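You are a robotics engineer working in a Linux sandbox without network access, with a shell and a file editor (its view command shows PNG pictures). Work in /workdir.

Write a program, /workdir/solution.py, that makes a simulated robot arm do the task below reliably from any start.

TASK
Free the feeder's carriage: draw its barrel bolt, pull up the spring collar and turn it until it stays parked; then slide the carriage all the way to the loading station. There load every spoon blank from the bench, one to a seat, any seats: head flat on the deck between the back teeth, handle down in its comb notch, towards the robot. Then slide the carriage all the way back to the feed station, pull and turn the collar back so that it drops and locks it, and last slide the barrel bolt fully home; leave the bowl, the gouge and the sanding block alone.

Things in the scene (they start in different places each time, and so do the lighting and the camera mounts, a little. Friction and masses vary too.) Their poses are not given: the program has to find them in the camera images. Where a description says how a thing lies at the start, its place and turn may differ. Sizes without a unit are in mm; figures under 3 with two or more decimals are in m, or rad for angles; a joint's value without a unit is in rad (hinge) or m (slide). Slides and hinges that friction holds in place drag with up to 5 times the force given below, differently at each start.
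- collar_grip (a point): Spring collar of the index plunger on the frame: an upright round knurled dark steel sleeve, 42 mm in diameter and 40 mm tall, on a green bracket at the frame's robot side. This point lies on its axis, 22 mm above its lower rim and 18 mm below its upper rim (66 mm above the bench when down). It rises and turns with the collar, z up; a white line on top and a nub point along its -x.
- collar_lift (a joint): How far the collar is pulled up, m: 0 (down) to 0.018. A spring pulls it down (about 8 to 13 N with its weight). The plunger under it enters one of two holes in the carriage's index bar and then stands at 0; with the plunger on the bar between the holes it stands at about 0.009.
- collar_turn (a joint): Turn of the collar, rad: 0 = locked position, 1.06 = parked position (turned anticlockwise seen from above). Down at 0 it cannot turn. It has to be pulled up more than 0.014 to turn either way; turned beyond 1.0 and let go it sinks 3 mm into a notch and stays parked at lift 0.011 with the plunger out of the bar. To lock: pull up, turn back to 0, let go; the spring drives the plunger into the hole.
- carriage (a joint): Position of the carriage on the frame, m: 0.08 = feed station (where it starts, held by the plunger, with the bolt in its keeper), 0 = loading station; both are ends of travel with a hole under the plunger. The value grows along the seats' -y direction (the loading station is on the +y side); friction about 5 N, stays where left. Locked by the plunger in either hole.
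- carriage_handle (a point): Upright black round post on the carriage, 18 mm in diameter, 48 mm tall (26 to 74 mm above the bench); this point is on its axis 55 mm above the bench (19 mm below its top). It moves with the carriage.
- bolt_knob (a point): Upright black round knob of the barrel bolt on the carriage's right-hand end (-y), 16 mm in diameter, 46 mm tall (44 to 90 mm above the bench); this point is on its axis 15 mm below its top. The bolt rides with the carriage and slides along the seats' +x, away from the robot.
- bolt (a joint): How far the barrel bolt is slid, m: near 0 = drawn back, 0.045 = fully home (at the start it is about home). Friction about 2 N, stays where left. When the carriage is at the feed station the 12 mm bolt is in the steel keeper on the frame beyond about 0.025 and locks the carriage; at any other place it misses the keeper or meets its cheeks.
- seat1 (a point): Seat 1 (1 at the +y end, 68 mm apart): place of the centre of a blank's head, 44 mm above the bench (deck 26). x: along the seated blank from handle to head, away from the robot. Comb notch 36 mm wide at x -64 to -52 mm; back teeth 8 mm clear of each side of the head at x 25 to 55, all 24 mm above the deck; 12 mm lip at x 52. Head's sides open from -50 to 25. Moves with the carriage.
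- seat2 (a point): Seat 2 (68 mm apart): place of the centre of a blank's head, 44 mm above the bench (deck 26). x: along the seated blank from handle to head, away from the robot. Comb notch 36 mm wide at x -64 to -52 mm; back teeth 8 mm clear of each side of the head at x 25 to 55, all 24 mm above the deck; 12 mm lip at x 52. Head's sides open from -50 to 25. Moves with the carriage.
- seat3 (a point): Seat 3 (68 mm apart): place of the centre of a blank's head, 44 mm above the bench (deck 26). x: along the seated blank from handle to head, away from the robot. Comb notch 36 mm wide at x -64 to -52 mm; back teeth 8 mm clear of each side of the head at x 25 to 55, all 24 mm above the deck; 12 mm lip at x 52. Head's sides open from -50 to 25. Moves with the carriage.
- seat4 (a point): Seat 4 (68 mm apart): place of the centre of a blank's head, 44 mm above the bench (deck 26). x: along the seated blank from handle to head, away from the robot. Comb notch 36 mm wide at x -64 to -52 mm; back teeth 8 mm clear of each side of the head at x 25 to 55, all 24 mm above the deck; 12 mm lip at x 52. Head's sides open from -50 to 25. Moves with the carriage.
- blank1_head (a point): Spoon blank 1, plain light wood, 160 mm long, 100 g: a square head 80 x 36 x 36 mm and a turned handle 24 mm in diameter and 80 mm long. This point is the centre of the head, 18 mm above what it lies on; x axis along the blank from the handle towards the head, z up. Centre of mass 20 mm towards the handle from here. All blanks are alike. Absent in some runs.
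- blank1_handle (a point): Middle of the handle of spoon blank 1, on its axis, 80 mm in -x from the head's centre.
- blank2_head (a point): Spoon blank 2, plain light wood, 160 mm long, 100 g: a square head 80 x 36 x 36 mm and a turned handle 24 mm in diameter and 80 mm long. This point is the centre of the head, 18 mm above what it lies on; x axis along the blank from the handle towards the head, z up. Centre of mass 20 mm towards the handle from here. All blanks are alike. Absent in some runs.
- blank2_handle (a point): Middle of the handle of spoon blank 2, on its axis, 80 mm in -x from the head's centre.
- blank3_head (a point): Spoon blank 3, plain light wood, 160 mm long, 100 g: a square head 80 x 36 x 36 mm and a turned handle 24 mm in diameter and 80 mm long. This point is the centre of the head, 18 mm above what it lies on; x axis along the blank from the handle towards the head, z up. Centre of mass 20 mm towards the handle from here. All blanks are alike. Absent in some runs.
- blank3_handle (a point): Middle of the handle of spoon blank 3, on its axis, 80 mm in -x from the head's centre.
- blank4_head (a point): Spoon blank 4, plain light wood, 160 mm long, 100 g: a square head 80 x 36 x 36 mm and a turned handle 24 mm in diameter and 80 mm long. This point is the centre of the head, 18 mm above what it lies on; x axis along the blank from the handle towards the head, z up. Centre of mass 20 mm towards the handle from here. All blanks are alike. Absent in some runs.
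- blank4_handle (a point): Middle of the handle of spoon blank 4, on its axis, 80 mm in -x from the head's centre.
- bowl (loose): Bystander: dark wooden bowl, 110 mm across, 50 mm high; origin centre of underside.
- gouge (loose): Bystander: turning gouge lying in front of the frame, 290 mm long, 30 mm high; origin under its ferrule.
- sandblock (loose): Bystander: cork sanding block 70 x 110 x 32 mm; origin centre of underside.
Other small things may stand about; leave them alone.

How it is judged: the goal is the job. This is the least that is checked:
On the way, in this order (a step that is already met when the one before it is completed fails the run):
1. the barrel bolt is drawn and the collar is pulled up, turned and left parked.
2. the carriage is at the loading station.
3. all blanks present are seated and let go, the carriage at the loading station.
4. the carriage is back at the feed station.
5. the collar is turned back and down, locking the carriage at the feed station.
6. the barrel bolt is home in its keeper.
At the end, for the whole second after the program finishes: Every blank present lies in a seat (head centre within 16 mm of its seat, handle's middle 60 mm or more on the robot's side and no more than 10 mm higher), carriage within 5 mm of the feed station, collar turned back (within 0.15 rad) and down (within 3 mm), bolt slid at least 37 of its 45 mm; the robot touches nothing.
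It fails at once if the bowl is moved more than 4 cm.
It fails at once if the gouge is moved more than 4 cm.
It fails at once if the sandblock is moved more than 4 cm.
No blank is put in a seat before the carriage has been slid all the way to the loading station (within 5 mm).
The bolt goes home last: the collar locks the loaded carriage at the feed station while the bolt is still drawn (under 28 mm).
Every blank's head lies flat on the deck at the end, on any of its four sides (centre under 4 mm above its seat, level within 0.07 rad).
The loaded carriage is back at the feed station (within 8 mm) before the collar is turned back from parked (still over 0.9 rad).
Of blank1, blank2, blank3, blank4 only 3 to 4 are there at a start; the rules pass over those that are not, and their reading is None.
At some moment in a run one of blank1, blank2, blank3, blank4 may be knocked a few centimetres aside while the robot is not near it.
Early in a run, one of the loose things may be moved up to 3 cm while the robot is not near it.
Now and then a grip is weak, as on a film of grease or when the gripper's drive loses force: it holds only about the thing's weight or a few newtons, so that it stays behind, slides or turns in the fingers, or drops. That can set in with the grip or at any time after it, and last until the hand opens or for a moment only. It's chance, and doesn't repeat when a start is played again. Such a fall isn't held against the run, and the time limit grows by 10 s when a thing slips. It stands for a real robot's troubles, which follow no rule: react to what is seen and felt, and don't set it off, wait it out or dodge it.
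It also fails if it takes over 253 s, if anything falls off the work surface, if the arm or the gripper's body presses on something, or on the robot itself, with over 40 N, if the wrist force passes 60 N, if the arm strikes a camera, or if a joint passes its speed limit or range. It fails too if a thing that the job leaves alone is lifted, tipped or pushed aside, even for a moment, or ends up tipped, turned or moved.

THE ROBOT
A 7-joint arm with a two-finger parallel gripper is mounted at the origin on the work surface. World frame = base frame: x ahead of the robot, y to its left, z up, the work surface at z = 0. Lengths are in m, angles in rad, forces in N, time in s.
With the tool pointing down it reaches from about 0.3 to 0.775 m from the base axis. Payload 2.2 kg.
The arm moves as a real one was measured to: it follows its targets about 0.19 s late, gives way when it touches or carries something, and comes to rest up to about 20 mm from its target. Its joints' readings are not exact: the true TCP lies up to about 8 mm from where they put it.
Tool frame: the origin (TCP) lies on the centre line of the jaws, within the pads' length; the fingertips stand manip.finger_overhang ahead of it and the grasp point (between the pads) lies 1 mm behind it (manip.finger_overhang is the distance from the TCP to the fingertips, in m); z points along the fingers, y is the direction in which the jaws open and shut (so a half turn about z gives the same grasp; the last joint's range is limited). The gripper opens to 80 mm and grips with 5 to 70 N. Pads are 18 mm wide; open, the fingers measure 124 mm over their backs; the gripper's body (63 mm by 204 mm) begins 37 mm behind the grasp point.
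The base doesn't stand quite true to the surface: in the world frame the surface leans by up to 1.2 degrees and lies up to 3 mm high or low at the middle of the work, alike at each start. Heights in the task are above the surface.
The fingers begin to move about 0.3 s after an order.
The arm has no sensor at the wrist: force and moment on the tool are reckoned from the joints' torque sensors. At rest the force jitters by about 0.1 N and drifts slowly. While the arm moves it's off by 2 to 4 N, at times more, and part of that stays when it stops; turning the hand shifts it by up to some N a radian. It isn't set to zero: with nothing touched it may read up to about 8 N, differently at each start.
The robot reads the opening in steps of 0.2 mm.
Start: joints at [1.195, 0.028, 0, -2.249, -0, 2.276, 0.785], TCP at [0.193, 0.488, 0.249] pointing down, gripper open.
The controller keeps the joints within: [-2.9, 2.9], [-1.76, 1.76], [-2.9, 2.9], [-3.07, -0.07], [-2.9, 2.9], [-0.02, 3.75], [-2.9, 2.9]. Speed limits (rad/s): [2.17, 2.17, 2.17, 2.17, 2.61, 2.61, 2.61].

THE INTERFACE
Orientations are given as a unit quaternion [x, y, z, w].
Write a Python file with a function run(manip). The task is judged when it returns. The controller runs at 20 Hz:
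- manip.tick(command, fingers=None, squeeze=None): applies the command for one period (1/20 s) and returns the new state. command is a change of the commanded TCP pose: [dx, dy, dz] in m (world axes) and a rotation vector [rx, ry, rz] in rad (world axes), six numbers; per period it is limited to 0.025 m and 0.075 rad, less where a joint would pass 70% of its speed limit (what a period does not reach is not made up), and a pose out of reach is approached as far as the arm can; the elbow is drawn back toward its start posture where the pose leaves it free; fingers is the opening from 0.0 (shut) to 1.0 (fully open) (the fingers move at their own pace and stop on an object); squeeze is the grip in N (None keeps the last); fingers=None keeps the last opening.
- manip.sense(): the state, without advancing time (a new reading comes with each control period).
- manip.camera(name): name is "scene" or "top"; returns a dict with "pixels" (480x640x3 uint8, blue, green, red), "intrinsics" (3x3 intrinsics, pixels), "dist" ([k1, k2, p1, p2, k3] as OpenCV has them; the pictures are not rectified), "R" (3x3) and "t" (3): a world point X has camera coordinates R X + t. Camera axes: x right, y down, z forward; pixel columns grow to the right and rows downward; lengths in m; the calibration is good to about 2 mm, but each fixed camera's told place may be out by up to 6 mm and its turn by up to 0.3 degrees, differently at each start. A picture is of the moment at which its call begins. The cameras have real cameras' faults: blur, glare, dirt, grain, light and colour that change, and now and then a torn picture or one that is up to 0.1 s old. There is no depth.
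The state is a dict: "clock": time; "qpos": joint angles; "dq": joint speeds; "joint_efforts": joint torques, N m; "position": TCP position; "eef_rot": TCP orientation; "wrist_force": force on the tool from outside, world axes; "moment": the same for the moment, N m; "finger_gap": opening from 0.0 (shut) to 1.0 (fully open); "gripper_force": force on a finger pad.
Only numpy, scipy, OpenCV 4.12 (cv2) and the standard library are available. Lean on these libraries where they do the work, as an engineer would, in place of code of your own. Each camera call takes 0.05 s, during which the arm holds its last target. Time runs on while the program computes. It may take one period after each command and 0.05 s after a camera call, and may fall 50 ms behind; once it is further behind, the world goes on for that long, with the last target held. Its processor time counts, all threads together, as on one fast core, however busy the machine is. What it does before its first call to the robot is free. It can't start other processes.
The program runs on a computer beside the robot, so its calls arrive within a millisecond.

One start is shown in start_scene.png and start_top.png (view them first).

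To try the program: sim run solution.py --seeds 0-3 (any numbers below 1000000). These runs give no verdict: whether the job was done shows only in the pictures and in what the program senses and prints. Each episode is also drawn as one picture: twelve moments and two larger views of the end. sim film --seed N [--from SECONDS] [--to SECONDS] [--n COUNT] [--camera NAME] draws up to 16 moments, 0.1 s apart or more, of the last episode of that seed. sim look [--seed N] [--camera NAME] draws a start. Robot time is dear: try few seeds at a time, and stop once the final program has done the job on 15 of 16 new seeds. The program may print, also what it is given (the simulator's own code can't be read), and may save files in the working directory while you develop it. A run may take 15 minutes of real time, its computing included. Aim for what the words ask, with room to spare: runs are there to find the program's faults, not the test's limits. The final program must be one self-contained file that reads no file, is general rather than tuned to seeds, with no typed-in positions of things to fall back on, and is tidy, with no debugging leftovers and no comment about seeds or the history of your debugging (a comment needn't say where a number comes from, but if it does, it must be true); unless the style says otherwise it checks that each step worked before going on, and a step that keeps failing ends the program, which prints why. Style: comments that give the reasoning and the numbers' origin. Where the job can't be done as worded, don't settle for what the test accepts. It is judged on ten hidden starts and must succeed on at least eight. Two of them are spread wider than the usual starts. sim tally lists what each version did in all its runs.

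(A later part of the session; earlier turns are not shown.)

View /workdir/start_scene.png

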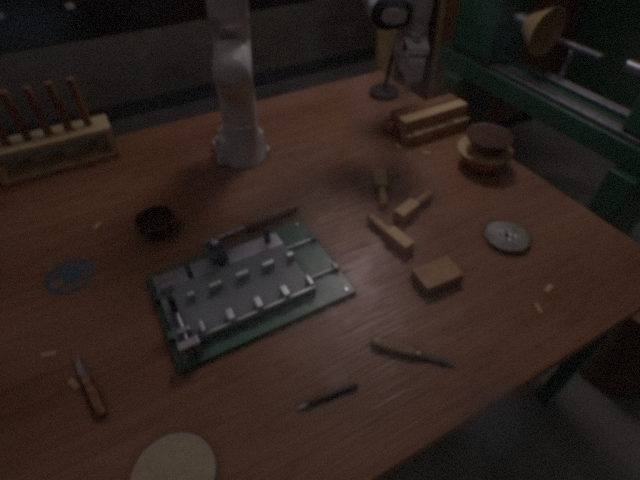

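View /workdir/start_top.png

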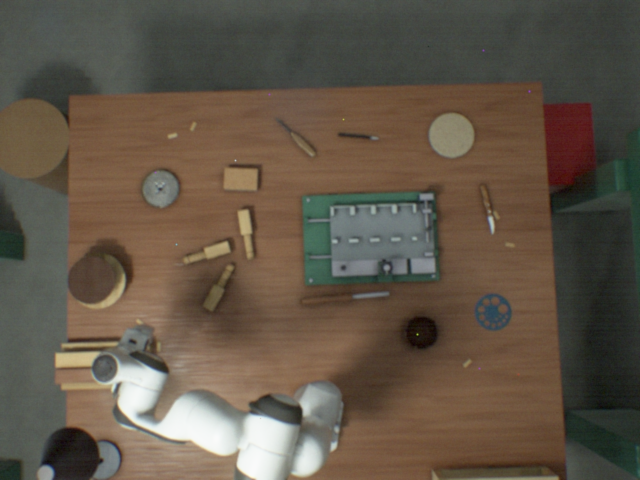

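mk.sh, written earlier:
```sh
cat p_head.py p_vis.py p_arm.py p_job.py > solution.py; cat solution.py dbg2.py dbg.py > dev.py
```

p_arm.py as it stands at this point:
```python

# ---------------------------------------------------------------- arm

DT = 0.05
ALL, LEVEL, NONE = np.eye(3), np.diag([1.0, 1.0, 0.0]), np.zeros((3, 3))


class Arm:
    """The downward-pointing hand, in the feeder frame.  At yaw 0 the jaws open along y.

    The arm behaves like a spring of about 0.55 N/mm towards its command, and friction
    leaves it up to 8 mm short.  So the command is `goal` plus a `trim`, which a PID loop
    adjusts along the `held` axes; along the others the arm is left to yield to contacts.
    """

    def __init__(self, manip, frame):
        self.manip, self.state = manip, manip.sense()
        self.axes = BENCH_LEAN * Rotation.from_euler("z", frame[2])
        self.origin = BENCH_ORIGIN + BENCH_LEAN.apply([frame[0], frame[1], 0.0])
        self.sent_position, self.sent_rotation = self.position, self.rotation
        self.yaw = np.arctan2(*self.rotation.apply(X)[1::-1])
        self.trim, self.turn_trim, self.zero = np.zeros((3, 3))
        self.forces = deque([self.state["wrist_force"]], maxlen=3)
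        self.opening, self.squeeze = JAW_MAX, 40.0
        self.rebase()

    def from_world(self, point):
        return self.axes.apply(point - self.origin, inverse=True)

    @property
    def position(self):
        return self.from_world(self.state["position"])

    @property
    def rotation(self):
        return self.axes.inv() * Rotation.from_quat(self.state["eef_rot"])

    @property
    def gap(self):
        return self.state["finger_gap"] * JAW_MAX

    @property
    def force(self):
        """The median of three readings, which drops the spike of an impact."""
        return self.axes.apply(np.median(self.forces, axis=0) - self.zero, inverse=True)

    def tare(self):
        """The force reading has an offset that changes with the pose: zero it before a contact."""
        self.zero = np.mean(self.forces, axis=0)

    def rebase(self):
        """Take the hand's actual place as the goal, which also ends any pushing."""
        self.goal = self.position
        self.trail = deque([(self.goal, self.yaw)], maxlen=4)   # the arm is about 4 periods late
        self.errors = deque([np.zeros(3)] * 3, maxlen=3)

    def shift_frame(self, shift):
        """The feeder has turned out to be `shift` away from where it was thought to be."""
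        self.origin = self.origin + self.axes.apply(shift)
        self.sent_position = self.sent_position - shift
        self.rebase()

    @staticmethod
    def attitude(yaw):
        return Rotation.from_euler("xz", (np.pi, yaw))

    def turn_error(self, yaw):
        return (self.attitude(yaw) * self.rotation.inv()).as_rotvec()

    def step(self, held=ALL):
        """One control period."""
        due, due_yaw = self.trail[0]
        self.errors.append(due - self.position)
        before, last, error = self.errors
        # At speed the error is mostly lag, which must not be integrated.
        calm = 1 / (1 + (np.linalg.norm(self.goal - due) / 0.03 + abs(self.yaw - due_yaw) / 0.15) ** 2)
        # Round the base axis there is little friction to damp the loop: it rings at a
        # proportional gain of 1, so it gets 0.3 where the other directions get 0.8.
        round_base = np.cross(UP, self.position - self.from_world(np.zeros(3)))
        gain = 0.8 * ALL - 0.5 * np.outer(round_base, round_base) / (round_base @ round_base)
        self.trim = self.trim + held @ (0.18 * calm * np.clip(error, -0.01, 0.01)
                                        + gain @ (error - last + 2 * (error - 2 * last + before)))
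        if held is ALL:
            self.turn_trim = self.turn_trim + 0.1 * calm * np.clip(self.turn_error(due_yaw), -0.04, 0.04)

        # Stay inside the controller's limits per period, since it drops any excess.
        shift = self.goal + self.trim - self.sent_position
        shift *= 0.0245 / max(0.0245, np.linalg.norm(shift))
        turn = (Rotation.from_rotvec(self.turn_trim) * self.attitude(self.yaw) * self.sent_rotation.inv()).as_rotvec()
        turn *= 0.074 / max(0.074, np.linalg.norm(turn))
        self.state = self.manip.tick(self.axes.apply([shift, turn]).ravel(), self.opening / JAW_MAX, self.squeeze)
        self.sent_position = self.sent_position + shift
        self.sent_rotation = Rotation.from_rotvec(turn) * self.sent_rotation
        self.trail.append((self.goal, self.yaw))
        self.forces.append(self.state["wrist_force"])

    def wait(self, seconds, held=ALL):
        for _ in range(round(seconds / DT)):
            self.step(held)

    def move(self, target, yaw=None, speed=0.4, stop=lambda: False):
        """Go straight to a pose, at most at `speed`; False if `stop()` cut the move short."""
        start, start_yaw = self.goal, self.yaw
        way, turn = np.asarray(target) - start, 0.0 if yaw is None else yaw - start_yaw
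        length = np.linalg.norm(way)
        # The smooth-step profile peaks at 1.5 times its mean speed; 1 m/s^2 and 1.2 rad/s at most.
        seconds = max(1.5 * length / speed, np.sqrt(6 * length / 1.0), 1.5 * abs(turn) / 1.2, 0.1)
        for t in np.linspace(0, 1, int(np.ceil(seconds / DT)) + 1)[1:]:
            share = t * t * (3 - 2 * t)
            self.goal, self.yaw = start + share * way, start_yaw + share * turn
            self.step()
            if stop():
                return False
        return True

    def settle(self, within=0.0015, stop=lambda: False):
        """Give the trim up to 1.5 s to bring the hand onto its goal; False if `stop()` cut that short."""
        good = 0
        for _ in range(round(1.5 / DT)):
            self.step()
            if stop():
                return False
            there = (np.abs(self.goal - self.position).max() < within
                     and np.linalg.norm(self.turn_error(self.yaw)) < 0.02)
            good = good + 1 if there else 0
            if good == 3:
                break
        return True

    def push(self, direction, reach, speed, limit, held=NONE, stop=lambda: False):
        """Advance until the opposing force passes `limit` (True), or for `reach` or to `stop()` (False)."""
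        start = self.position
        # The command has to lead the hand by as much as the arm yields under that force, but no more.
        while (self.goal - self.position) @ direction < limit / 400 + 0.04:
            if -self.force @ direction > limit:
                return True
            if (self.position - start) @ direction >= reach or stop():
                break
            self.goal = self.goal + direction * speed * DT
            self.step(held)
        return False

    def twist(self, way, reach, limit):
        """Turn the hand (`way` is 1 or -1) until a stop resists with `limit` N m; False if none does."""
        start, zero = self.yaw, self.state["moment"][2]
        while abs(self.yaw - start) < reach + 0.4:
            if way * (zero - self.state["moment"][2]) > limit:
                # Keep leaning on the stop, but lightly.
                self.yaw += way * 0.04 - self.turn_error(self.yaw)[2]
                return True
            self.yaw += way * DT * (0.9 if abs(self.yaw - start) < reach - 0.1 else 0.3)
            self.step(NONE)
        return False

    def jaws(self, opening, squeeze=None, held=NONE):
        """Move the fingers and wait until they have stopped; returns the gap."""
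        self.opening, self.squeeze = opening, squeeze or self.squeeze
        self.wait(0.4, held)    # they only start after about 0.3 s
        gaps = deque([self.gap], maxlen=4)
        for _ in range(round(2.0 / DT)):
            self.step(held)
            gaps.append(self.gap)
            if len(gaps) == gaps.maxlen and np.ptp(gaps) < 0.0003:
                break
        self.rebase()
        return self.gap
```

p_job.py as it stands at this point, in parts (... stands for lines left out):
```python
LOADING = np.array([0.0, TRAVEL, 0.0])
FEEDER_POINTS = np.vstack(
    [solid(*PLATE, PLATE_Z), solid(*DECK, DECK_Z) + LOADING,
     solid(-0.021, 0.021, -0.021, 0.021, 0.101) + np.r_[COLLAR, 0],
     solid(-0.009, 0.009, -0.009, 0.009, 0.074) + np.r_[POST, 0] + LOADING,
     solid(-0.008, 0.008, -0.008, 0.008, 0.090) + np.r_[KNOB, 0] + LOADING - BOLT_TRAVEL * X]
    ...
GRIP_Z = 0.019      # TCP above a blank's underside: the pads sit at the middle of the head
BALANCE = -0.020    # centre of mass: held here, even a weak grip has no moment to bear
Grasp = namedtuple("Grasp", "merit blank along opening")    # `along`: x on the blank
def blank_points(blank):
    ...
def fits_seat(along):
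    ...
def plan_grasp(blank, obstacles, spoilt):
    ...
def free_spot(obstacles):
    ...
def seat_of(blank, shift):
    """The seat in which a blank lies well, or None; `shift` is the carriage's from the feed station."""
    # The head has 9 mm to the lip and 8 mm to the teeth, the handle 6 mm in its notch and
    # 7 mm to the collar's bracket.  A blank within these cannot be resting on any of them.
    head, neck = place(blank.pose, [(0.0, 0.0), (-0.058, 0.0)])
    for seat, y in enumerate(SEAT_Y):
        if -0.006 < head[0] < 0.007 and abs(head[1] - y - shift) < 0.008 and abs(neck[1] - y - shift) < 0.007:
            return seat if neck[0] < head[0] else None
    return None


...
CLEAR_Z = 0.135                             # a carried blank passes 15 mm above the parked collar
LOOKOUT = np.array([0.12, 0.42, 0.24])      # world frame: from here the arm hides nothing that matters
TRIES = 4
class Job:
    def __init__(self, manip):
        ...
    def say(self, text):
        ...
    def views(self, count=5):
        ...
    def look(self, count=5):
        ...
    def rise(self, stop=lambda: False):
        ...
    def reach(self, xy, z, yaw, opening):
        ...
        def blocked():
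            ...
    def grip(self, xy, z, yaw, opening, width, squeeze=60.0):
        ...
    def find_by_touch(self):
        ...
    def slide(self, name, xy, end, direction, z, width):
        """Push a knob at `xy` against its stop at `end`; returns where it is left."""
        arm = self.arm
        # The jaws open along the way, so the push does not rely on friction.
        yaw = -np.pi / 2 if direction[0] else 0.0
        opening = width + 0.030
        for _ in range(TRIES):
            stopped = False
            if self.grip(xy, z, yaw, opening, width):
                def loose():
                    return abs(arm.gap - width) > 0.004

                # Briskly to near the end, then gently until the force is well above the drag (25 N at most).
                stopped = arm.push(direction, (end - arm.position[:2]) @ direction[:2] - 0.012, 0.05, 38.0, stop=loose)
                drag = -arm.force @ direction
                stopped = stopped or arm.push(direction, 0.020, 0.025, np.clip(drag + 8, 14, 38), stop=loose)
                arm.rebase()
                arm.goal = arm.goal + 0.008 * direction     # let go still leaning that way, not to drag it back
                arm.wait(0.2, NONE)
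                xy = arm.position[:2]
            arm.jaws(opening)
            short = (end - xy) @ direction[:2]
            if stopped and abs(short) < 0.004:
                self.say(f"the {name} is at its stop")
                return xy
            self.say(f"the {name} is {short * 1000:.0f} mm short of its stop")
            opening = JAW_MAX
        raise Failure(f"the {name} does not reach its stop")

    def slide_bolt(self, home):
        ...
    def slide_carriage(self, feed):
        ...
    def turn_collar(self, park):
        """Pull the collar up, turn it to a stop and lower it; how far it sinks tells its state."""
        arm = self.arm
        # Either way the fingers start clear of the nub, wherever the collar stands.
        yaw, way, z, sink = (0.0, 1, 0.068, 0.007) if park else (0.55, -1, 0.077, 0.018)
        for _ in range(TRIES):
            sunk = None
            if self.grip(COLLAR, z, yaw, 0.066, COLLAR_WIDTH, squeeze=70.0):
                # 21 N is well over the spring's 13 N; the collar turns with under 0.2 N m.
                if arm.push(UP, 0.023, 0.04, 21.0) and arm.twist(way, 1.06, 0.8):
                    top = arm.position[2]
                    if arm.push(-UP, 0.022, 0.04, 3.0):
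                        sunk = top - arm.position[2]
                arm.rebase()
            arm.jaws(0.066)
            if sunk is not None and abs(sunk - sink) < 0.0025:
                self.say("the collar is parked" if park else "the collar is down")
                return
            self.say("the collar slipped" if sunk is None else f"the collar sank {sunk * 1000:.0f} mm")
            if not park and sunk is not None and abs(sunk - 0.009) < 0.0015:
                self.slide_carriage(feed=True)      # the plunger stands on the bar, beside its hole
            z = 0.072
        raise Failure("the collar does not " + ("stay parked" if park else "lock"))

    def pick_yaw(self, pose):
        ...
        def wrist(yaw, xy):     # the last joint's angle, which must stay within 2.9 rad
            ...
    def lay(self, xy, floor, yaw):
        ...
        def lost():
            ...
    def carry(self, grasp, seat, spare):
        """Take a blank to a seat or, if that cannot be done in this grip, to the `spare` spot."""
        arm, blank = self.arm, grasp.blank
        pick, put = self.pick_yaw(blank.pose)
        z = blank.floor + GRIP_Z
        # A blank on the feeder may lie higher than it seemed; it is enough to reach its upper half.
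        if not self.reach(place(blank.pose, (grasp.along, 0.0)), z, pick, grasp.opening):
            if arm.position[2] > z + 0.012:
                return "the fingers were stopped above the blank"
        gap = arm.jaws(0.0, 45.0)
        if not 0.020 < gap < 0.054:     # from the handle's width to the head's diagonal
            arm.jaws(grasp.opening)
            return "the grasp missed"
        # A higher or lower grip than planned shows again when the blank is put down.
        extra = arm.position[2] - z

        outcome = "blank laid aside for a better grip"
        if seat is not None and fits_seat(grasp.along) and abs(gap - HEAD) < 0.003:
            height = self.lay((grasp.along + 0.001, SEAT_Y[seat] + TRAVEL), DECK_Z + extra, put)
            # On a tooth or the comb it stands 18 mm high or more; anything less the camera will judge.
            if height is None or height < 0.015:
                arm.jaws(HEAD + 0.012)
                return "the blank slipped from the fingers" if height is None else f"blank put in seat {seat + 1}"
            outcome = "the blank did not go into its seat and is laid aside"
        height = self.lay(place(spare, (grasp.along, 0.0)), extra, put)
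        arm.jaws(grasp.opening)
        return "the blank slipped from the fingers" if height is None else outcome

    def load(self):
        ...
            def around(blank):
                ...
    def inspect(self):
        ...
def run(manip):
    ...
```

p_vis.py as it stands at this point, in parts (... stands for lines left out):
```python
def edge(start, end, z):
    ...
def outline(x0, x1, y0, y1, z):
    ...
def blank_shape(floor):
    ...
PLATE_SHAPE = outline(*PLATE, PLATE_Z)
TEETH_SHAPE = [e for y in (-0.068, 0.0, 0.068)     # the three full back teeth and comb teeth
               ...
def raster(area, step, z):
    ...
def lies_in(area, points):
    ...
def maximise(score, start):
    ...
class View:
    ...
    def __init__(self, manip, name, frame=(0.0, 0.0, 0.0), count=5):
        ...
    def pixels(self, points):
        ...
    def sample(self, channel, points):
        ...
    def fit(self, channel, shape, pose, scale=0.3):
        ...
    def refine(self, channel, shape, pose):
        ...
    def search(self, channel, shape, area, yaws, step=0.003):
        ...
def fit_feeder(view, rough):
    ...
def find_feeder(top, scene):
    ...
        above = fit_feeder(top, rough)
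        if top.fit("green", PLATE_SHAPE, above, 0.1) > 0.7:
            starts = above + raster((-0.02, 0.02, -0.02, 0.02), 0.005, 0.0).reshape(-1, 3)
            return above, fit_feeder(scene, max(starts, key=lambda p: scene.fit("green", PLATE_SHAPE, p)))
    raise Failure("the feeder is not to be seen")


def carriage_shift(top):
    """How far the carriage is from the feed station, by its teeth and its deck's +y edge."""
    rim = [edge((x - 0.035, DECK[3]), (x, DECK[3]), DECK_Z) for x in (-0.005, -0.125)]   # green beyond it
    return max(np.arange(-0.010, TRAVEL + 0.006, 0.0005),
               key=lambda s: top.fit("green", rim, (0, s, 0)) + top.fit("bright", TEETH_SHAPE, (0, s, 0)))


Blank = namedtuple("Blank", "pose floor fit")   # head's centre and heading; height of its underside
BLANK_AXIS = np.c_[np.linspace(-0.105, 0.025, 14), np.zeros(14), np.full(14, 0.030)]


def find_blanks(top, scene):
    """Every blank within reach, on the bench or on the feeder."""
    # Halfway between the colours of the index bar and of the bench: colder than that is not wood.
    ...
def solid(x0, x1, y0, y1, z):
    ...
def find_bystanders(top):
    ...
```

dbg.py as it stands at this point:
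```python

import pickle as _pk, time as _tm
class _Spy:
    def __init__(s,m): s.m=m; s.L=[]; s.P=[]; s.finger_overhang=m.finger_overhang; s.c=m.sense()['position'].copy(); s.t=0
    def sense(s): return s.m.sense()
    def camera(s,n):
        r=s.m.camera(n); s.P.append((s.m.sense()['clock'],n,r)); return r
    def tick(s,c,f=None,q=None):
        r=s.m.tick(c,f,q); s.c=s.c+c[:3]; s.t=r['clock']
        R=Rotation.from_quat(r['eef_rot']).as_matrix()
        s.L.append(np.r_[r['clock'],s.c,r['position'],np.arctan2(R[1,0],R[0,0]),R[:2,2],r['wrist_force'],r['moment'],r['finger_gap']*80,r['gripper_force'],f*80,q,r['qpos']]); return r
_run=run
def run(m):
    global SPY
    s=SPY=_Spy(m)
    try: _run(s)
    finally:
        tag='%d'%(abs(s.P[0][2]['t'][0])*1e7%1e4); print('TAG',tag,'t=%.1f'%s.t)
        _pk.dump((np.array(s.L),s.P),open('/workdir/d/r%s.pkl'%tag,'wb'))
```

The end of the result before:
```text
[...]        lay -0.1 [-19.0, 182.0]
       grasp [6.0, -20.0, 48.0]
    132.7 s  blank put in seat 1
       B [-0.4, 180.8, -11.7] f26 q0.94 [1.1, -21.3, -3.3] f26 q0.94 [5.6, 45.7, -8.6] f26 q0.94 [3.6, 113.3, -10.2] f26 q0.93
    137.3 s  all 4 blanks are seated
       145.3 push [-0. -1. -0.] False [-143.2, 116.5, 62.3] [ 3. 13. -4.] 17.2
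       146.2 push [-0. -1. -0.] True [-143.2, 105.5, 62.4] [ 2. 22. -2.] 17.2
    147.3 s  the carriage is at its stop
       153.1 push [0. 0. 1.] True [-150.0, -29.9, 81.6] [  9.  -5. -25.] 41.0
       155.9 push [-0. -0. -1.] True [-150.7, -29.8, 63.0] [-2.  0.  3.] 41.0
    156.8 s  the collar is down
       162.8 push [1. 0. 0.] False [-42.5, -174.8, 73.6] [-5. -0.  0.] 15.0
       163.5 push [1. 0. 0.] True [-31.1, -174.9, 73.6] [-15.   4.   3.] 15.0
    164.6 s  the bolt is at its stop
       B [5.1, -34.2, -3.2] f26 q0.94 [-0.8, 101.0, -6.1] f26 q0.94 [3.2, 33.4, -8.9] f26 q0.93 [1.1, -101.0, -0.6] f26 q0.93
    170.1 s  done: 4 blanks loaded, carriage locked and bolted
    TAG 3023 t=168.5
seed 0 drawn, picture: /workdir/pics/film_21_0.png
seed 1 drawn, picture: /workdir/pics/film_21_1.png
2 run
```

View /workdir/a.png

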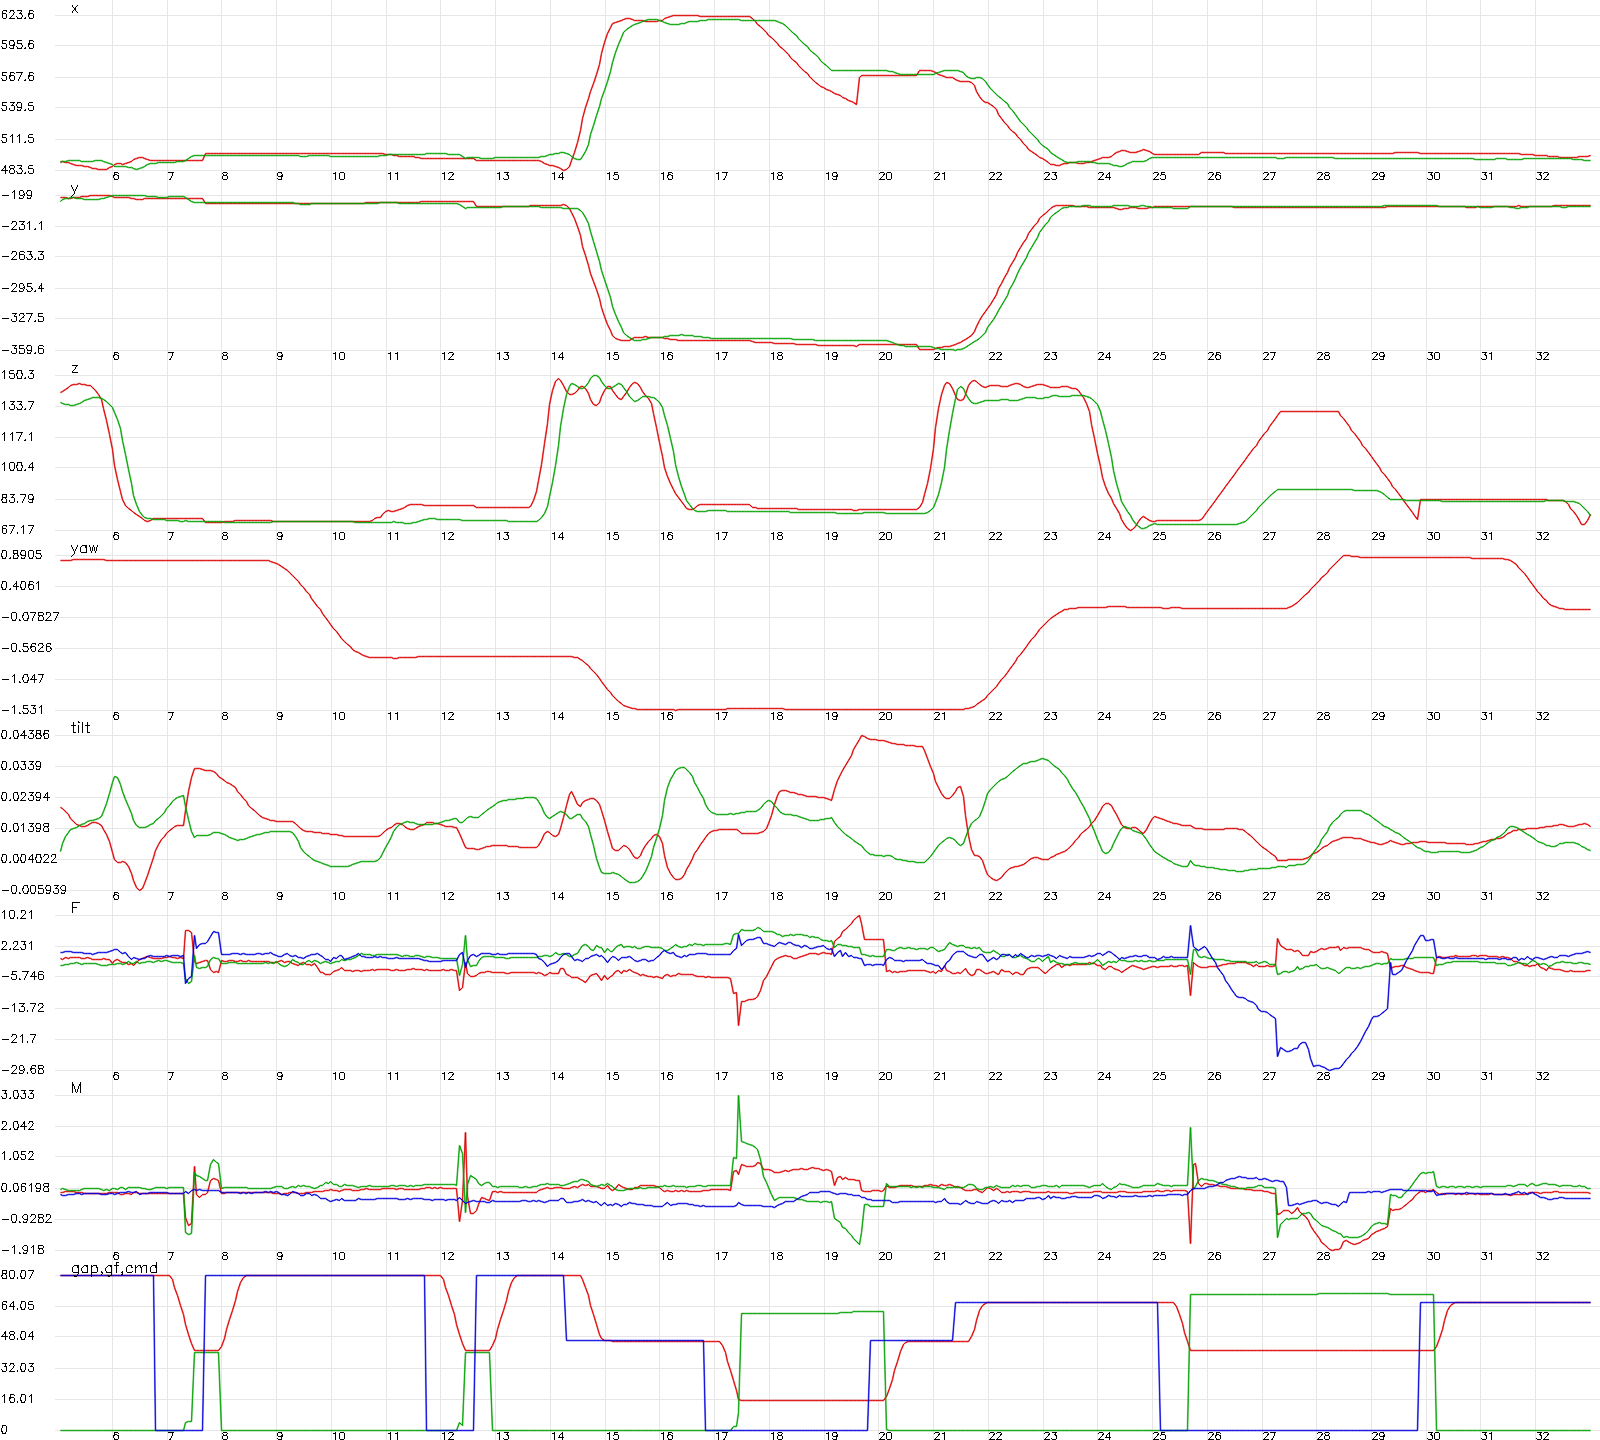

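```bash
cd /workdir; python3 - <<'E'
def rep(f,*prs):
    s=open(f).read()
    for a,b in prs:
        assert a in s,a
        s=s.replace(a,b)
    open(f,'w').write(s)
open('rep.py','w').write('''def rep(f,*prs):
    s=open(f).read()
    for a,b in prs:
        assert a in s,a
        s=s.replace(a,b)
    open(f,'w').write(s)
''')
s=open('p_arm.py').read(); i=s.index('    def twist'); j=s.index('    def jaws')
s=s[:i]+'''    def twist(self, way, reach, limit):
        """Turn the hand (`way` is 1 or -1) by about `reach`, until a stop resists with `limit` N m."""
        start = self.yaw
        while abs(self.yaw - start) < reach + 0.3 and way * (self.zero_moment - self.state["moment"][2]) < limit:
            self.yaw += way * DT * (0.9 if abs(self.yaw - start) < reach - 0.05 else 0.3)
            self.step(NONE)
        self.wait(0.2, NONE)
        self.yaw += way * 0.04 - self.turn_error(self.yaw)[2]   # keep leaning on the stop, but lightly

'''+s[j:]
open('p_arm.py','w').write(s)
rep('p_arm.py',("self.zero = np.mean(self.forces, axis=0)","self.zero, self.zero_moment = np.mean(self.forces, axis=0), self.state[\"moment\"][2]"),
("self.trim, self.turn_trim, self.zero = np.zeros((3, 3))","self.trim, self.turn_trim = np.zeros((2, 3))"),
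("40.0\n        self.rebase()","40.0\n        self.tare()\n        self.rebase()"))
rep('p_job.py',("yaw, way, z, sink = (0.0, 1, 0.068, 0.007) if park else (0.55, -1, 0.077, 0.018)",
"""yaw, way, z = (0.0, 1, 0.068) if park else (0.55, -1, 0.077)
        # From its top stop it sinks 4 mm when turned part way, 7 mm when parked, 9 mm onto the
        # bar and 18 mm into a hole.  The arm reads 1.3 mm more, as its pull turns into a push.
        least, most = (0.0070, 0.0100) if park else (0.0165, 0.0215)"""),
("""the collar turns with under 0.2 N m.
                if arm.push(UP, 0.023, 0.04, 21.0) and arm.twist(way, 1.06, 0.8):
""","""turning it reads as up to 0.6 N m.
                if arm.push(UP, 0.023, 0.04, 21.0):
                    arm.twist(way, 1.06, 1.5)
"""),("abs(sunk - sink) < 0.0025","least < sunk < most"),("abs(sunk - 0.009) < 0.0015","0.009 < sunk < 0.012"),
("                xy = arm.position[:2]\n","                xy = end + direction[:2] * ((arm.position[:2] - end) @ direction[:2])\n"),
("The head has 9 mm to the lip","The head has 12 mm to the lip"),("head[0] < 0.007","head[0] < 0.009"),
("""        # A higher or lower grip than planned shows again when the blank is put down.
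        extra = arm.position[2] - z
""","""        # A grip a little off the plan is allowed for when the blank is put down.
        along, extra = place(inverse(blank.pose), arm.position)[0], arm.position[2] - z
"""),("(grasp.along + 0.001, SEAT_Y","(along + 0.001, SEAT_Y"),("place(spare, (grasp.along, 0.0))","place(spare, (along, 0.0))"))
s=open('p_vis.py').read(); i=s.index('def carriage_shift'); j=s.index('Blank = ')
s=s[:i]+'''def carriage_shift(top):
    """How far the carriage is from the feed station, by the deck's ends against the plate's paint."""
    # Between the rails, stops and teeth.  Blanks and teeth repeat every seat and could mislead.
    ends = [edge((x0, DECK[3]), (x1, DECK[3]), DECK_Z) for x0, x1 in ((-0.045, -0.005), (-0.165, -0.125))]
    ends += [edge((x1, DECK[2]), (x0, DECK[2]), DECK_Z) for x0, x1 in ((-0.045, -0.005), (-0.165, -0.125))]
    return max(np.arange(-0.010, TRAVEL + 0.010, 0.0005), key=lambda s: top.fit("paint", ends, (0, s, 0)))


'''+s[j:]
s=s.replace("""                             cold=""","""                             paint=2 * green - red - blue,  # the base plate against metal and wood
                             cold=""")
open('p_vis.py','w').write(s)
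rep('dbg.py',("s.P.append((s.m.sense()['clock'],n,r)); return r","""t=s.m.sense()['clock']
        if s.P and s.P[-1][1]==n and t-s.P[-1][0]<.12: s.P[-1][0]=t; s.P[-1][3].append(r['pixels'])
        else: s.P.append([t,n,r,[r['pixels']]])
        return r"""),("(np.array(s.L),s.P)","(np.array(s.L),[(t,n,dict(r,pixels=np.mean(x,0).round().astype('u1'))) for t,n,r,x in s.P])"))
open('dbg2.py','a').write('''_w(globals(),'carriage_shift',lambda r,*a:print('   carriage',_r(r)))
_w(Arm,'twist',lambda r,s,*a:print('   twist to %.3f'%(s.yaw-s.turn_error(s.yaw)[2]),'Mz %.2f'%(s.state['moment'][2]-s.zero_moment),_r(s.position)))
''')
E
sh mk.sh; sim run dev.py --seeds 2-5
```

```text
seed 2: ran (179.23 s, 1.23 s of it while the program computed)
  peaks (forces smoothed over 0.04 s; joint_speed as a share of its limit): {'wrist_N': 25.1, 'joint_speed': 0.61}
  printed:
       B [85.2, 309.1, -1362.8] f0 q0.81 [-104.4, 484.6, -2852.7] f0 q0.80 [-79.2, 326.3, -458.2] f0 q0.78 [-136.0, 625.5, -484.4] f0 q0.74
       shift [1.7, -1.8, -0.0] gap 41.2
       shift [-5.2, -5.6, -0.0] gap 41.2
       18.9 push [-1. -0. -0.] False [-65.4, -173.8, 73.2] [4. 4. 3.] 15.0
       19.9 push [-1. -0. -0.] True [-78.2, -173.6, 73.2] [14.  1. -1.] 15.2
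     21.0 s  the bolt is at its stop
       27.6 push [0. 0. 1.] True [-148.4, -30.0, 84.8] [  4.  -5. -22.] 41.0
       twist to 1.091 Mz -2.13 [-149.0, -28.6, 84.8]
       30.9 push [-0. -0. -1.] True [-149.3, -28.4, 76.5] [-1.  3.  3.] 41.0
     31.8 s  the collar is parked
       39.2 push [0. 1. 0.] False [-143.2, 175.1, 61.5] [ 0. -9. -2.] 17.2
       39.9 push [0. 1. 0.] True [-143.1, 188.0, 61.4] [  0. -17.  -3.] 17.2
     41.0 s  the carriage is at its stop
       carriage 74.5
       50.0 push [0. 1. 0.] False [-143.5, 187.3, 61.9] [ 1.  0. -1.] 17.2
       51.3 push [0. 1. 0.] True [-143.5, 188.0, 61.9] [ -1. -14.  -0.] 17.2
     52.4 s  the carriage is at its stop
       carriage 74.5
       61.5 push [0. 1. 0.] False [-143.5, 187.4, 61.9] [ 1. -0. -1.] 17.2
       62.7 push [0. 1. 0.] True [-143.4, 188.0, 61.9] [ -1. -14.  -0.] 17.2
     63.8 s  the carriage is at its stop
       carriage 73.5
       72.8 push [0. 1. 0.] False [-143.5, 187.4, 61.9] [1. 1. 0.] 17.2
       74.1 push [0. 1. 0.] True [-143.4, 188.0, 61.9] [ -1. -14.   1.] 17.2
     75.2 s  the carriage is at its stop
       carriage 74.0
       84.3 push [0. 1. 0.] False [-143.5, 187.4, 61.9] [ 1.  0. -1.] 17.2
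       85.5 push [0. 1. 0.] True [-143.4, 188.0, 61.9] [ -1. -14.  -0.] 17.2
     86.6 s  the carriage is at its stop
       carriage 73.5
       95.7 push [0. 1. 0.] False [-143.5, 187.4, 61.9] [ 1. -0. -0.] 17.2
       96.9 push [0. 1. 0.] True [-143.4, 188.0, 61.9] [ -1. -14.  -0.] 17.2
     98.0 s  the carriage is at its stop
       carriage 74.0
       107.0 push [0. 1. 0.] False [-143.5, 187.4, 61.9] [ 1.  0. -1.] 17.2
       108.3 push [0. 1. 0.] True [-143.4, 188.0, 61.9] [ -2. -14.  -1.] 17.2
    109.4 s  the carriage is at its stop
       carriage 74.0
       118.5 push [0. 1. 0.] False [-143.5, 187.4, 61.9] [ 1. -0. -1.] 17.2
       119.7 push [0. 1. 0.] True [-143.4, 188.0, 61.9] [ -1. -14.   0.] 17.2
    120.8 s  the carriage is at its stop
       carriage 74.0
       129.9 push [0. 1. 0.] False [-143.5, 187.4, 61.9] [ 1. -1. -1.] 17.2
       131.1 push [0. 1. 0.] True [-143.4, 188.0, 61.9] [ -2. -14.   0.] 17.2
    132.2 s  the carriage is at its stop
       carriage 74.0
       141.2 push [0. 1. 0.] False [-143.5, 187.4, 61.9] [ 1.  0. -1.] 17.2
       142.4 push [0. 1. 0.] True [-143.4, 188.0, 61.9] [ -1. -14.   0.] 17.2
    143.5 s  the carriage is at its stop
       carriage 74.0
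       152.6 push [0. 1. 0.] False [-143.5, 187.4, 61.9] [ 1.  0. -1.] 17.2
       153.8 push [0. 1. 0.] True [-143.4, 188.0, 61.9] [ -1. -14.  -0.] 17.2
    154.9 s  the carriage is at its stop
       carriage 74.0
       164.0 push [0. 1. 0.] False [-143.5, 187.4, 61.9] [ 1.  0. -0.] 17.2
       165.2 push [0. 1. 0.] True [-143.4, 188.0, 61.9] [ -1. -14.   0.] 17.2
    166.3 s  the carriage is at its stop
       carriage 74.0
       175.4 push [0. 1. 0.] False [-143.5, 187.4, 61.9] [ 1. -0. -0.] 17.2
       176.6 push [0. 1. 0.] True [-143.4, 188.0, 61.9] [ -1. -15.   0.] 17.2
    177.7 s  the carriage is at its stop
    Stopped: the blanks keep failing to go into their seats.
    TAG 6377 t=177.7
seed 3: ran (184.09 s, 1.44 s of it while the program computed)
  peaks (forces smoothed over 0.04 s; joint_speed as a share of its limit): {'wrist_N': 27.39, 'joint_speed': 0.54}
  printed:
       B [-271.6, 650.3, -3006.9] f0 q0.84 [-42.9, 553.7, -509.8] f0 q0.82 [-133.2, 497.4, 507.2] f0 q0.80 [-77.7, 399.4, -2431.5] f0 q0.76
       shift [0.0, -0.0, -0.0] gap 41.2
       shift [-0.5, -0.6, -0.0] gap 41.2
       19.4 push [-1. -0. -0.] False [-65.0, -173.5, 73.2] [3. 2. 3.] 15.0
       20.3 push [-1. -0. -0.] True [-77.6, -173.4, 73.2] [14. -1. -1.] 15.2
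     21.4 s  the bolt is at its stop
       28.1 push [0. 0. 1.] True [-148.6, -30.1, 85.1] [  4.  -5. -24.] 41.0
       twist to 1.087 Mz -2.13 [-148.9, -29.1, 85.2]
       31.5 push [-0. -0. -1.] True [-149.3, -28.9, 76.7] [-2.  4.  4.] 41.0
     32.3 s  the collar is parked
       40.0 push [0. 1. 0.] False [-143.7, 174.6, 61.4] [ -1. -14.  -0.] 17.2
       41.0 push [0. 1. 0.] True [-143.6, 188.0, 61.4] [ -1. -22.  -2.] 17.2
     42.1 s  the carriage is at its stop
       carriage 75.5
       51.3 push [0. 1. 0.] False [-143.9, 187.1, 62.1] [ 0.  0. -0.] 17.2
       52.7 push [0. 1. 0.] True [-143.8, 187.8, 62.1] [ -1. -15.  -0.] 17.2
     53.8 s  the carriage is at its stop
       carriage 75.5
       63.1 push [0. 1. 0.] False [-143.8, 187.1, 62.1] [-0.  0. -0.] 17.2
       64.4 push [0. 1. 0.] True [-143.8, 187.8, 62.1] [ -1. -14.  -0.] 17.2
     65.5 s  the carriage is at its stop
       carriage 75.5
       74.8 push [0. 1. 0.] False [-143.8, 187.1, 62.1] [ 1. -0. -0.] 17.2
       76.1 push [0. 1. 0.] True [-143.8, 187.8, 62.1] [ -1. -14.  -0.] 17.2
     77.2 s  the carriage is at its stop
       carriage 75.5
       86.4 push [0. 1. 0.] False [-143.9, 187.1, 62.1] [ 1.  0. -0.] 17.2
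       87.7 push [0. 1. 0.] True [-143.8, 187.8, 62.1] [ -0. -14.  -0.] 17.2
     88.8 s  the carriage is at its stop
       carriage 75.5
       98.1 push [0. 1. 0.] False [-143.8, 187.1, 62.1] [ 0.  0. -0.] 17.2
       99.5 push [0. 1. 0.] True [-143.8, 187.8, 62.1] [ -1. -15.  -0.] 17.2
    100.6 s  the carriage is at its stop
       carriage 75.5
       109.8 push [0. 1. 0.] False [-143.9, 187.1, 62.1] [ 0.  0. -1.] 17.2
       111.1 push [0. 1. 0.] True [-143.8, 187.8, 62.1] [ -1. -14.  -1.] 17.2
    112.2 s  the carriage is at its stop
       carriage 75.5
       121.5 push [0. 1. 0.] False [-143.8, 187.1, 62.1] [1. 1. 0.] 17.2
       122.9 push [0. 1. 0.] True [-143.8, 187.8, 62.1] [ -1. -14.   0.] 17.2
    124.0 s  the carriage is at its stop
       carriage 75.5
       133.2 push [0. 1. 0.] False [-143.8, 187.1, 62.1] [ 0. -0. -0.] 17.2
       134.6 push [0. 1. 0.] True [-143.8, 187.8, 62.1] [ -1. -15.  -0.] 17.2
    135.7 s  the carriage is at its stop
       carriage 75.5
       144.9 push [0. 1. 0.] False [-143.8, 187.1, 62.1] [ 0. -0.  0.] 17.2
       146.3 push [0. 1. 0.] True [-143.8, 187.8, 62.1] [ -2. -14.   0.] 17.2
    147.4 s  the carriage is at its stop
       carriage 75.5
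       156.6 push [0. 1. 0.] False [-143.8, 187.1, 62.1] [ 0. -0.  0.] 17.2
       158.0 push [0. 1. 0.] True [-143.8, 187.8, 62.1] [ -1. -15.  -0.] 17.2
    159.1 s  the carriage is at its stop
       carriage 75.5
       168.3 push [0. 1. 0.] False [-143.8, 187.1, 62.1] [ 1.  0. -1.] 17.2
       169.7 push [0. 1. 0.] True [-143.8, 187.8, 62.1] [ -0. -14.  -1.] 17.2
    170.8 s  the carriage is at its stop
       carriage 75.5
       180.0 push [0. 1. 0.] False [-143.9, 187.1, 62.1] [ 0.  0. -0.] 17.2
       181.4 push [0. 1. 0.] True [-143.8, 187.8, 62.1] [ -1. -15.   0.] 17.2
    182.5 s  the carriage is at its stop
    Stopped: the blanks keep failing to go into their seats.
    TAG 9220 t=182.5
seed 4: ran (178.8 s, 1.05 s of it while the program computed)
  peaks (forces smoothed over 0.04 s; joint_speed as a share of its limit): {'wrist_N': 28.67, 'joint_speed': 0.58}
  printed:
       B [10.2, 544.9, 2127.5] f0 q0.74 [-58.8, 700.3, 2017.3] f0 q0.68 [-30.8, 414.0, 160.5] f0 q0.64
       shift [5.9, -6.3, -0.0] gap 41.2
       shift [2.5, 2.7, 0.0] gap 41.2
       19.4 push [-1. -0. -0.] False [-67.2, -173.7, 72.9] [7. 3. 2.] 15.0
       20.1 push [-1. -0. -0.] True [-76.5, -173.7, 72.9] [16.  2. -0.] 15.2
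     21.2 s  the bolt is at its stop
       27.7 push [0. 0. 1.] True [-148.4, -30.4, 84.8] [  6.  -2. -21.] 41.0
       twist to 1.083 Mz -2.31 [-148.5, -29.7, 84.9]
       31.1 push [-0. -0. -1.] True [-148.8, -29.5, 76.4] [-3.  3.  3.] 41.0
     32.0 s  the collar is parked
       39.5 push [0. 1. 0.] False [-143.6, 175.1, 61.5] [ -0. -13.  -1.] 17.2
       40.4 push [0. 1. 0.] True [-143.5, 187.9, 61.5] [  1. -22.  -3.] 17.2
     41.5 s  the carriage is at its stop
       carriage 75.5
       50.5 push [0. 1. 0.] False [-143.9, 187.1, 61.8] [ 1. -0. -1.] 17.2
       51.7 push [0. 1. 0.] True [-143.8, 187.7, 61.8] [ -1. -15.  -0.] 17.2
     52.8 s  the carriage is at its stop
       carriage 75.5
       61.8 push [0. 1. 0.] False [-143.9, 187.2, 61.8] [ 1. -0. -1.] 17.2
       63.0 push [0. 1. 0.] True [-143.8, 187.7, 61.7] [ -1. -14.   0.] 17.2
     64.1 s  the carriage is at its stop
       carriage 75.5
       73.1 push [0. 1. 0.] False [-143.9, 187.2, 61.8] [ 1. -1. -0.] 17.2
       74.3 push [0. 1. 0.] True [-143.8, 187.7, 61.7] [ -1. -14.   1.] 17.2
     75.4 s  the carriage is at its stop
       carriage 75.5
       84.4 push [0. 1. 0.] False [-143.9, 187.2, 61.8] [ 1. -0. -0.] 17.2
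       85.7 push [0. 1. 0.] True [-143.8, 187.7, 61.7] [ -1. -14.   1.] 17.2
     86.8 s  the carriage is at its stop
       carriage 75.5
       95.8 push [0. 1. 0.] False [-143.9, 187.2, 61.8] [ 1. -1. -1.] 17.2
       96.9 push [0. 1. 0.] True [-143.8, 187.7, 61.7] [ -1. -14.   0.] 17.2
     98.0 s  the carriage is at its stop
       carriage 75.5
       107.0 push [0. 1. 0.] False [-143.9, 187.2, 61.8] [ 1.  0. -1.] 17.2
       108.3 push [0. 1. 0.] True [-143.8, 187.7, 61.7] [ -1. -14.  -0.] 17.2
    109.4 s  the carriage is at its stop
       carriage 75.5
       118.4 push [0. 1. 0.] False [-143.9, 187.2, 61.8] [ 2. -0. -1.] 17.2
       119.6 push [0. 1. 0.] True [-143.8, 187.7, 61.7] [ -0. -14.   0.] 17.2
    120.7 s  the carriage is at its stop
       carriage 75.5
       129.7 push [0. 1. 0.] False [-143.9, 187.2, 61.8] [ 1. -0. -1.] 17.2
       130.9 push [0. 1. 0.] True [-143.8, 187.7, 61.7] [ -1. -14.   0.] 17.2
    132.0 s  the carriage is at its stop
       carriage 75.5
       141.0 push [0. 1. 0.] False [-143.9, 187.2, 61.8] [ 2. -0. -1.] 17.2
       142.2 push [0. 1. 0.] True [-143.8, 187.7, 61.7] [ -0. -14.   0.] 17.2
    143.3 s  the carriage is at its stop
       carriage 75.5
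       152.3 push [0. 1. 0.] False [-143.9, 187.2, 61.8] [ 2.  0. -1.] 17.2
       153.6 push [0. 1. 0.] True [-143.8, 187.8, 61.7] [ -1. -15.  -1.] 17.2
    154.7 s  the carriage is at its stop
       carriage 75.5
       163.7 push [0. 1. 0.] False [-143.9, 187.2, 61.8] [ 1. -0. -0.] 17.2
       164.9 push [0. 1. 0.] True [-143.8, 187.7, 61.7] [ -1. -15.   0.] 17.2
    166.0 s  the carriage is at its stop
       carriage 75.5
       175.0 push [0. 1. 0.] False [-143.9, 187.2, 61.8] [ 1. -0. -1.] 17.2
       176.2 push [0. 1. 0.] True [-143.8, 187.7, 61.7] [ -1. -14.   0.] 17.2
    177.3 s  the carriage is at its stop
    Stopped: the blanks keep failing to go into their seats.
    TAG 564 t=177.3
seed 5: ran (174.23 s, 1.08 s of it while the program computed)
  peaks (forces smoothed over 0.04 s; joint_speed as a share of its limit): {'wrist_N': 26.63, 'joint_speed': 0.56}
  printed:
       B [67.6, 286.3, 111.7] f0 q0.80 [-27.0, 392.1, -3225.0] f0 q0.76 [-194.5, 397.2, 2138.8] f0 q0.69
       shift [2.4, -2.6, -0.0] gap 41.2
       shift [0.4, 0.4, 0.0] gap 41.2
       18.4 push [-1. -0. -0.] False [-67.1, -172.3, 72.9] [9. 1. 2.] 15.0
       19.1 push [-1. -0. -0.] True [-76.9, -172.2, 72.9] [17. -1. -1.] 15.2
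     20.2 s  the bolt is at its stop
       27.4 push [0. 0. 1.] True [-148.9, -30.2, 86.5] [  8.  -2. -24.] 41.0
       twist to 1.089 Mz -2.06 [-149.1, -29.4, 86.6]
       30.7 push [-0. -0. -1.] True [-149.4, -29.4, 78.4] [-1.  4.  3.] 41.0
     31.6 s  the collar is parked
       39.1 push [0. 1. 0.] False [-143.6, 175.8, 61.8] [  5. -14.  -7.] 17.2
       40.0 push [0. 1. 0.] True [-143.5, 188.2, 61.8] [  4. -22.  -5.] 17.2
     41.1 s  the carriage is at its stop
       carriage 75.0
       49.7 push [0. 1. 0.] False [-143.8, 187.4, 61.9] [ 1. -0. -1.] 17.2
       50.9 push [0. 1. 0.] True [-143.8, 187.9, 61.9] [  1. -14.  -1.] 17.2
     52.0 s  the carriage is at its stop
       carriage 75.0
       60.6 push [0. 1. 0.] False [-143.8, 187.4, 61.9] [ 2.  1. -1.] 17.2
       61.9 push [0. 1. 0.] True [-143.8, 187.9, 61.9] [  1. -14.  -0.] 17.2
     63.0 s  the carriage is at its stop
       carriage 75.0
       71.6 push [0. 1. 0.] False [-143.8, 187.4, 61.9] [ 1.  0. -2.] 17.2
       72.9 push [0. 1. 0.] True [-143.8, 187.9, 61.9] [  1. -14.  -0.] 17.2
     74.0 s  the carriage is at its stop
       carriage 75.0
       82.6 push [0. 1. 0.] False [-143.8, 187.4, 61.9] [ 2.  0. -1.] 17.2
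       83.8 push [0. 1. 0.] True [-143.8, 187.9, 61.9] [  2. -14.   0.] 17.2
     84.9 s  the carriage is at its stop
       carriage 75.0
       93.5 push [0. 1. 0.] False [-143.8, 187.4, 61.9] [ 2.  0. -1.] 17.2
       94.8 push [0. 1. 0.] True [-143.8, 187.9, 61.9] [  2. -14.   1.] 17.2
     95.9 s  the carriage is at its stop
       carriage 75.0
       104.5 push [0. 1. 0.] False [-143.8, 187.4, 61.9] [ 1.  0. -1.] 17.2
       105.7 push [0. 1. 0.] True [-143.8, 187.9, 61.9] [  1. -14.  -0.] 17.2
    106.8 s  the carriage is at its stop
       carriage 75.0
       115.4 push [0. 1. 0.] False [-143.8, 187.4, 61.9] [ 1.  0. -1.] 17.2
       116.7 push [0. 1. 0.] True [-143.8, 187.9, 61.9] [  1. -14.  -0.] 17.2
    117.8 s  the carriage is at its stop
       carriage 75.0
       126.4 push [0. 1. 0.] False [-143.8, 187.4, 61.9] [ 2.  0. -2.] 17.2
       127.6 push [0. 1. 0.] True [-143.8, 187.9, 61.9] [  2. -14.  -1.] 17.2
    128.7 s  the carriage is at its stop
       carriage 75.0
       137.3 push [0. 1. 0.] False [-143.8, 187.4, 61.9] [ 2.  0. -1.] 17.2
       138.6 push [0. 1. 0.] True [-143.8, 187.9, 61.9] [  2. -14.  -0.] 17.2
    139.7 s  the carriage is at its stop
       carriage 75.0
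       148.3 push [0. 1. 0.] False [-143.8, 187.4, 61.9] [ 2.  1. -1.] 17.2
       149.6 push [0. 1. 0.] True [-143.8, 187.9, 61.9] [  1. -14.   0.] 17.2
    150.7 s  the carriage is at its stop
       carriage 75.0
       159.3 push [0. 1. 0.] False [-143.8, 187.4, 61.9] [ 2.  1. -1.] 17.2
       160.6 push [0. 1. 0.] True [-143.8, 187.9, 61.9] [  2. -15.  -0.] 17.2
    161.7 s  the carriage is at its stop
       carriage 75.0
       170.3 push [0. 1. 0.] False [-143.8, 187.4, 61.9] [ 2.  1. -2.] 17.2
       171.6 push [0. 1. 0.] True [-143.8, 188.0, 61.9] [  2. -15.  -0.] 17.2
    172.7 s  the carriage is at its stop
    Stopped: the blanks keep failing to go into their seats.
    TAG 3721 t=172.7
seed 2 drawn, picture: /workdir/pics/film_25_2.png
seed 3 drawn, picture: /workdir/pics/film_25_3.png
seed 4 drawn, picture: /workdir/pics/film_25_4.png
seed 5 drawn, picture: /workdir/pics/film_25_5.png
4 run
```

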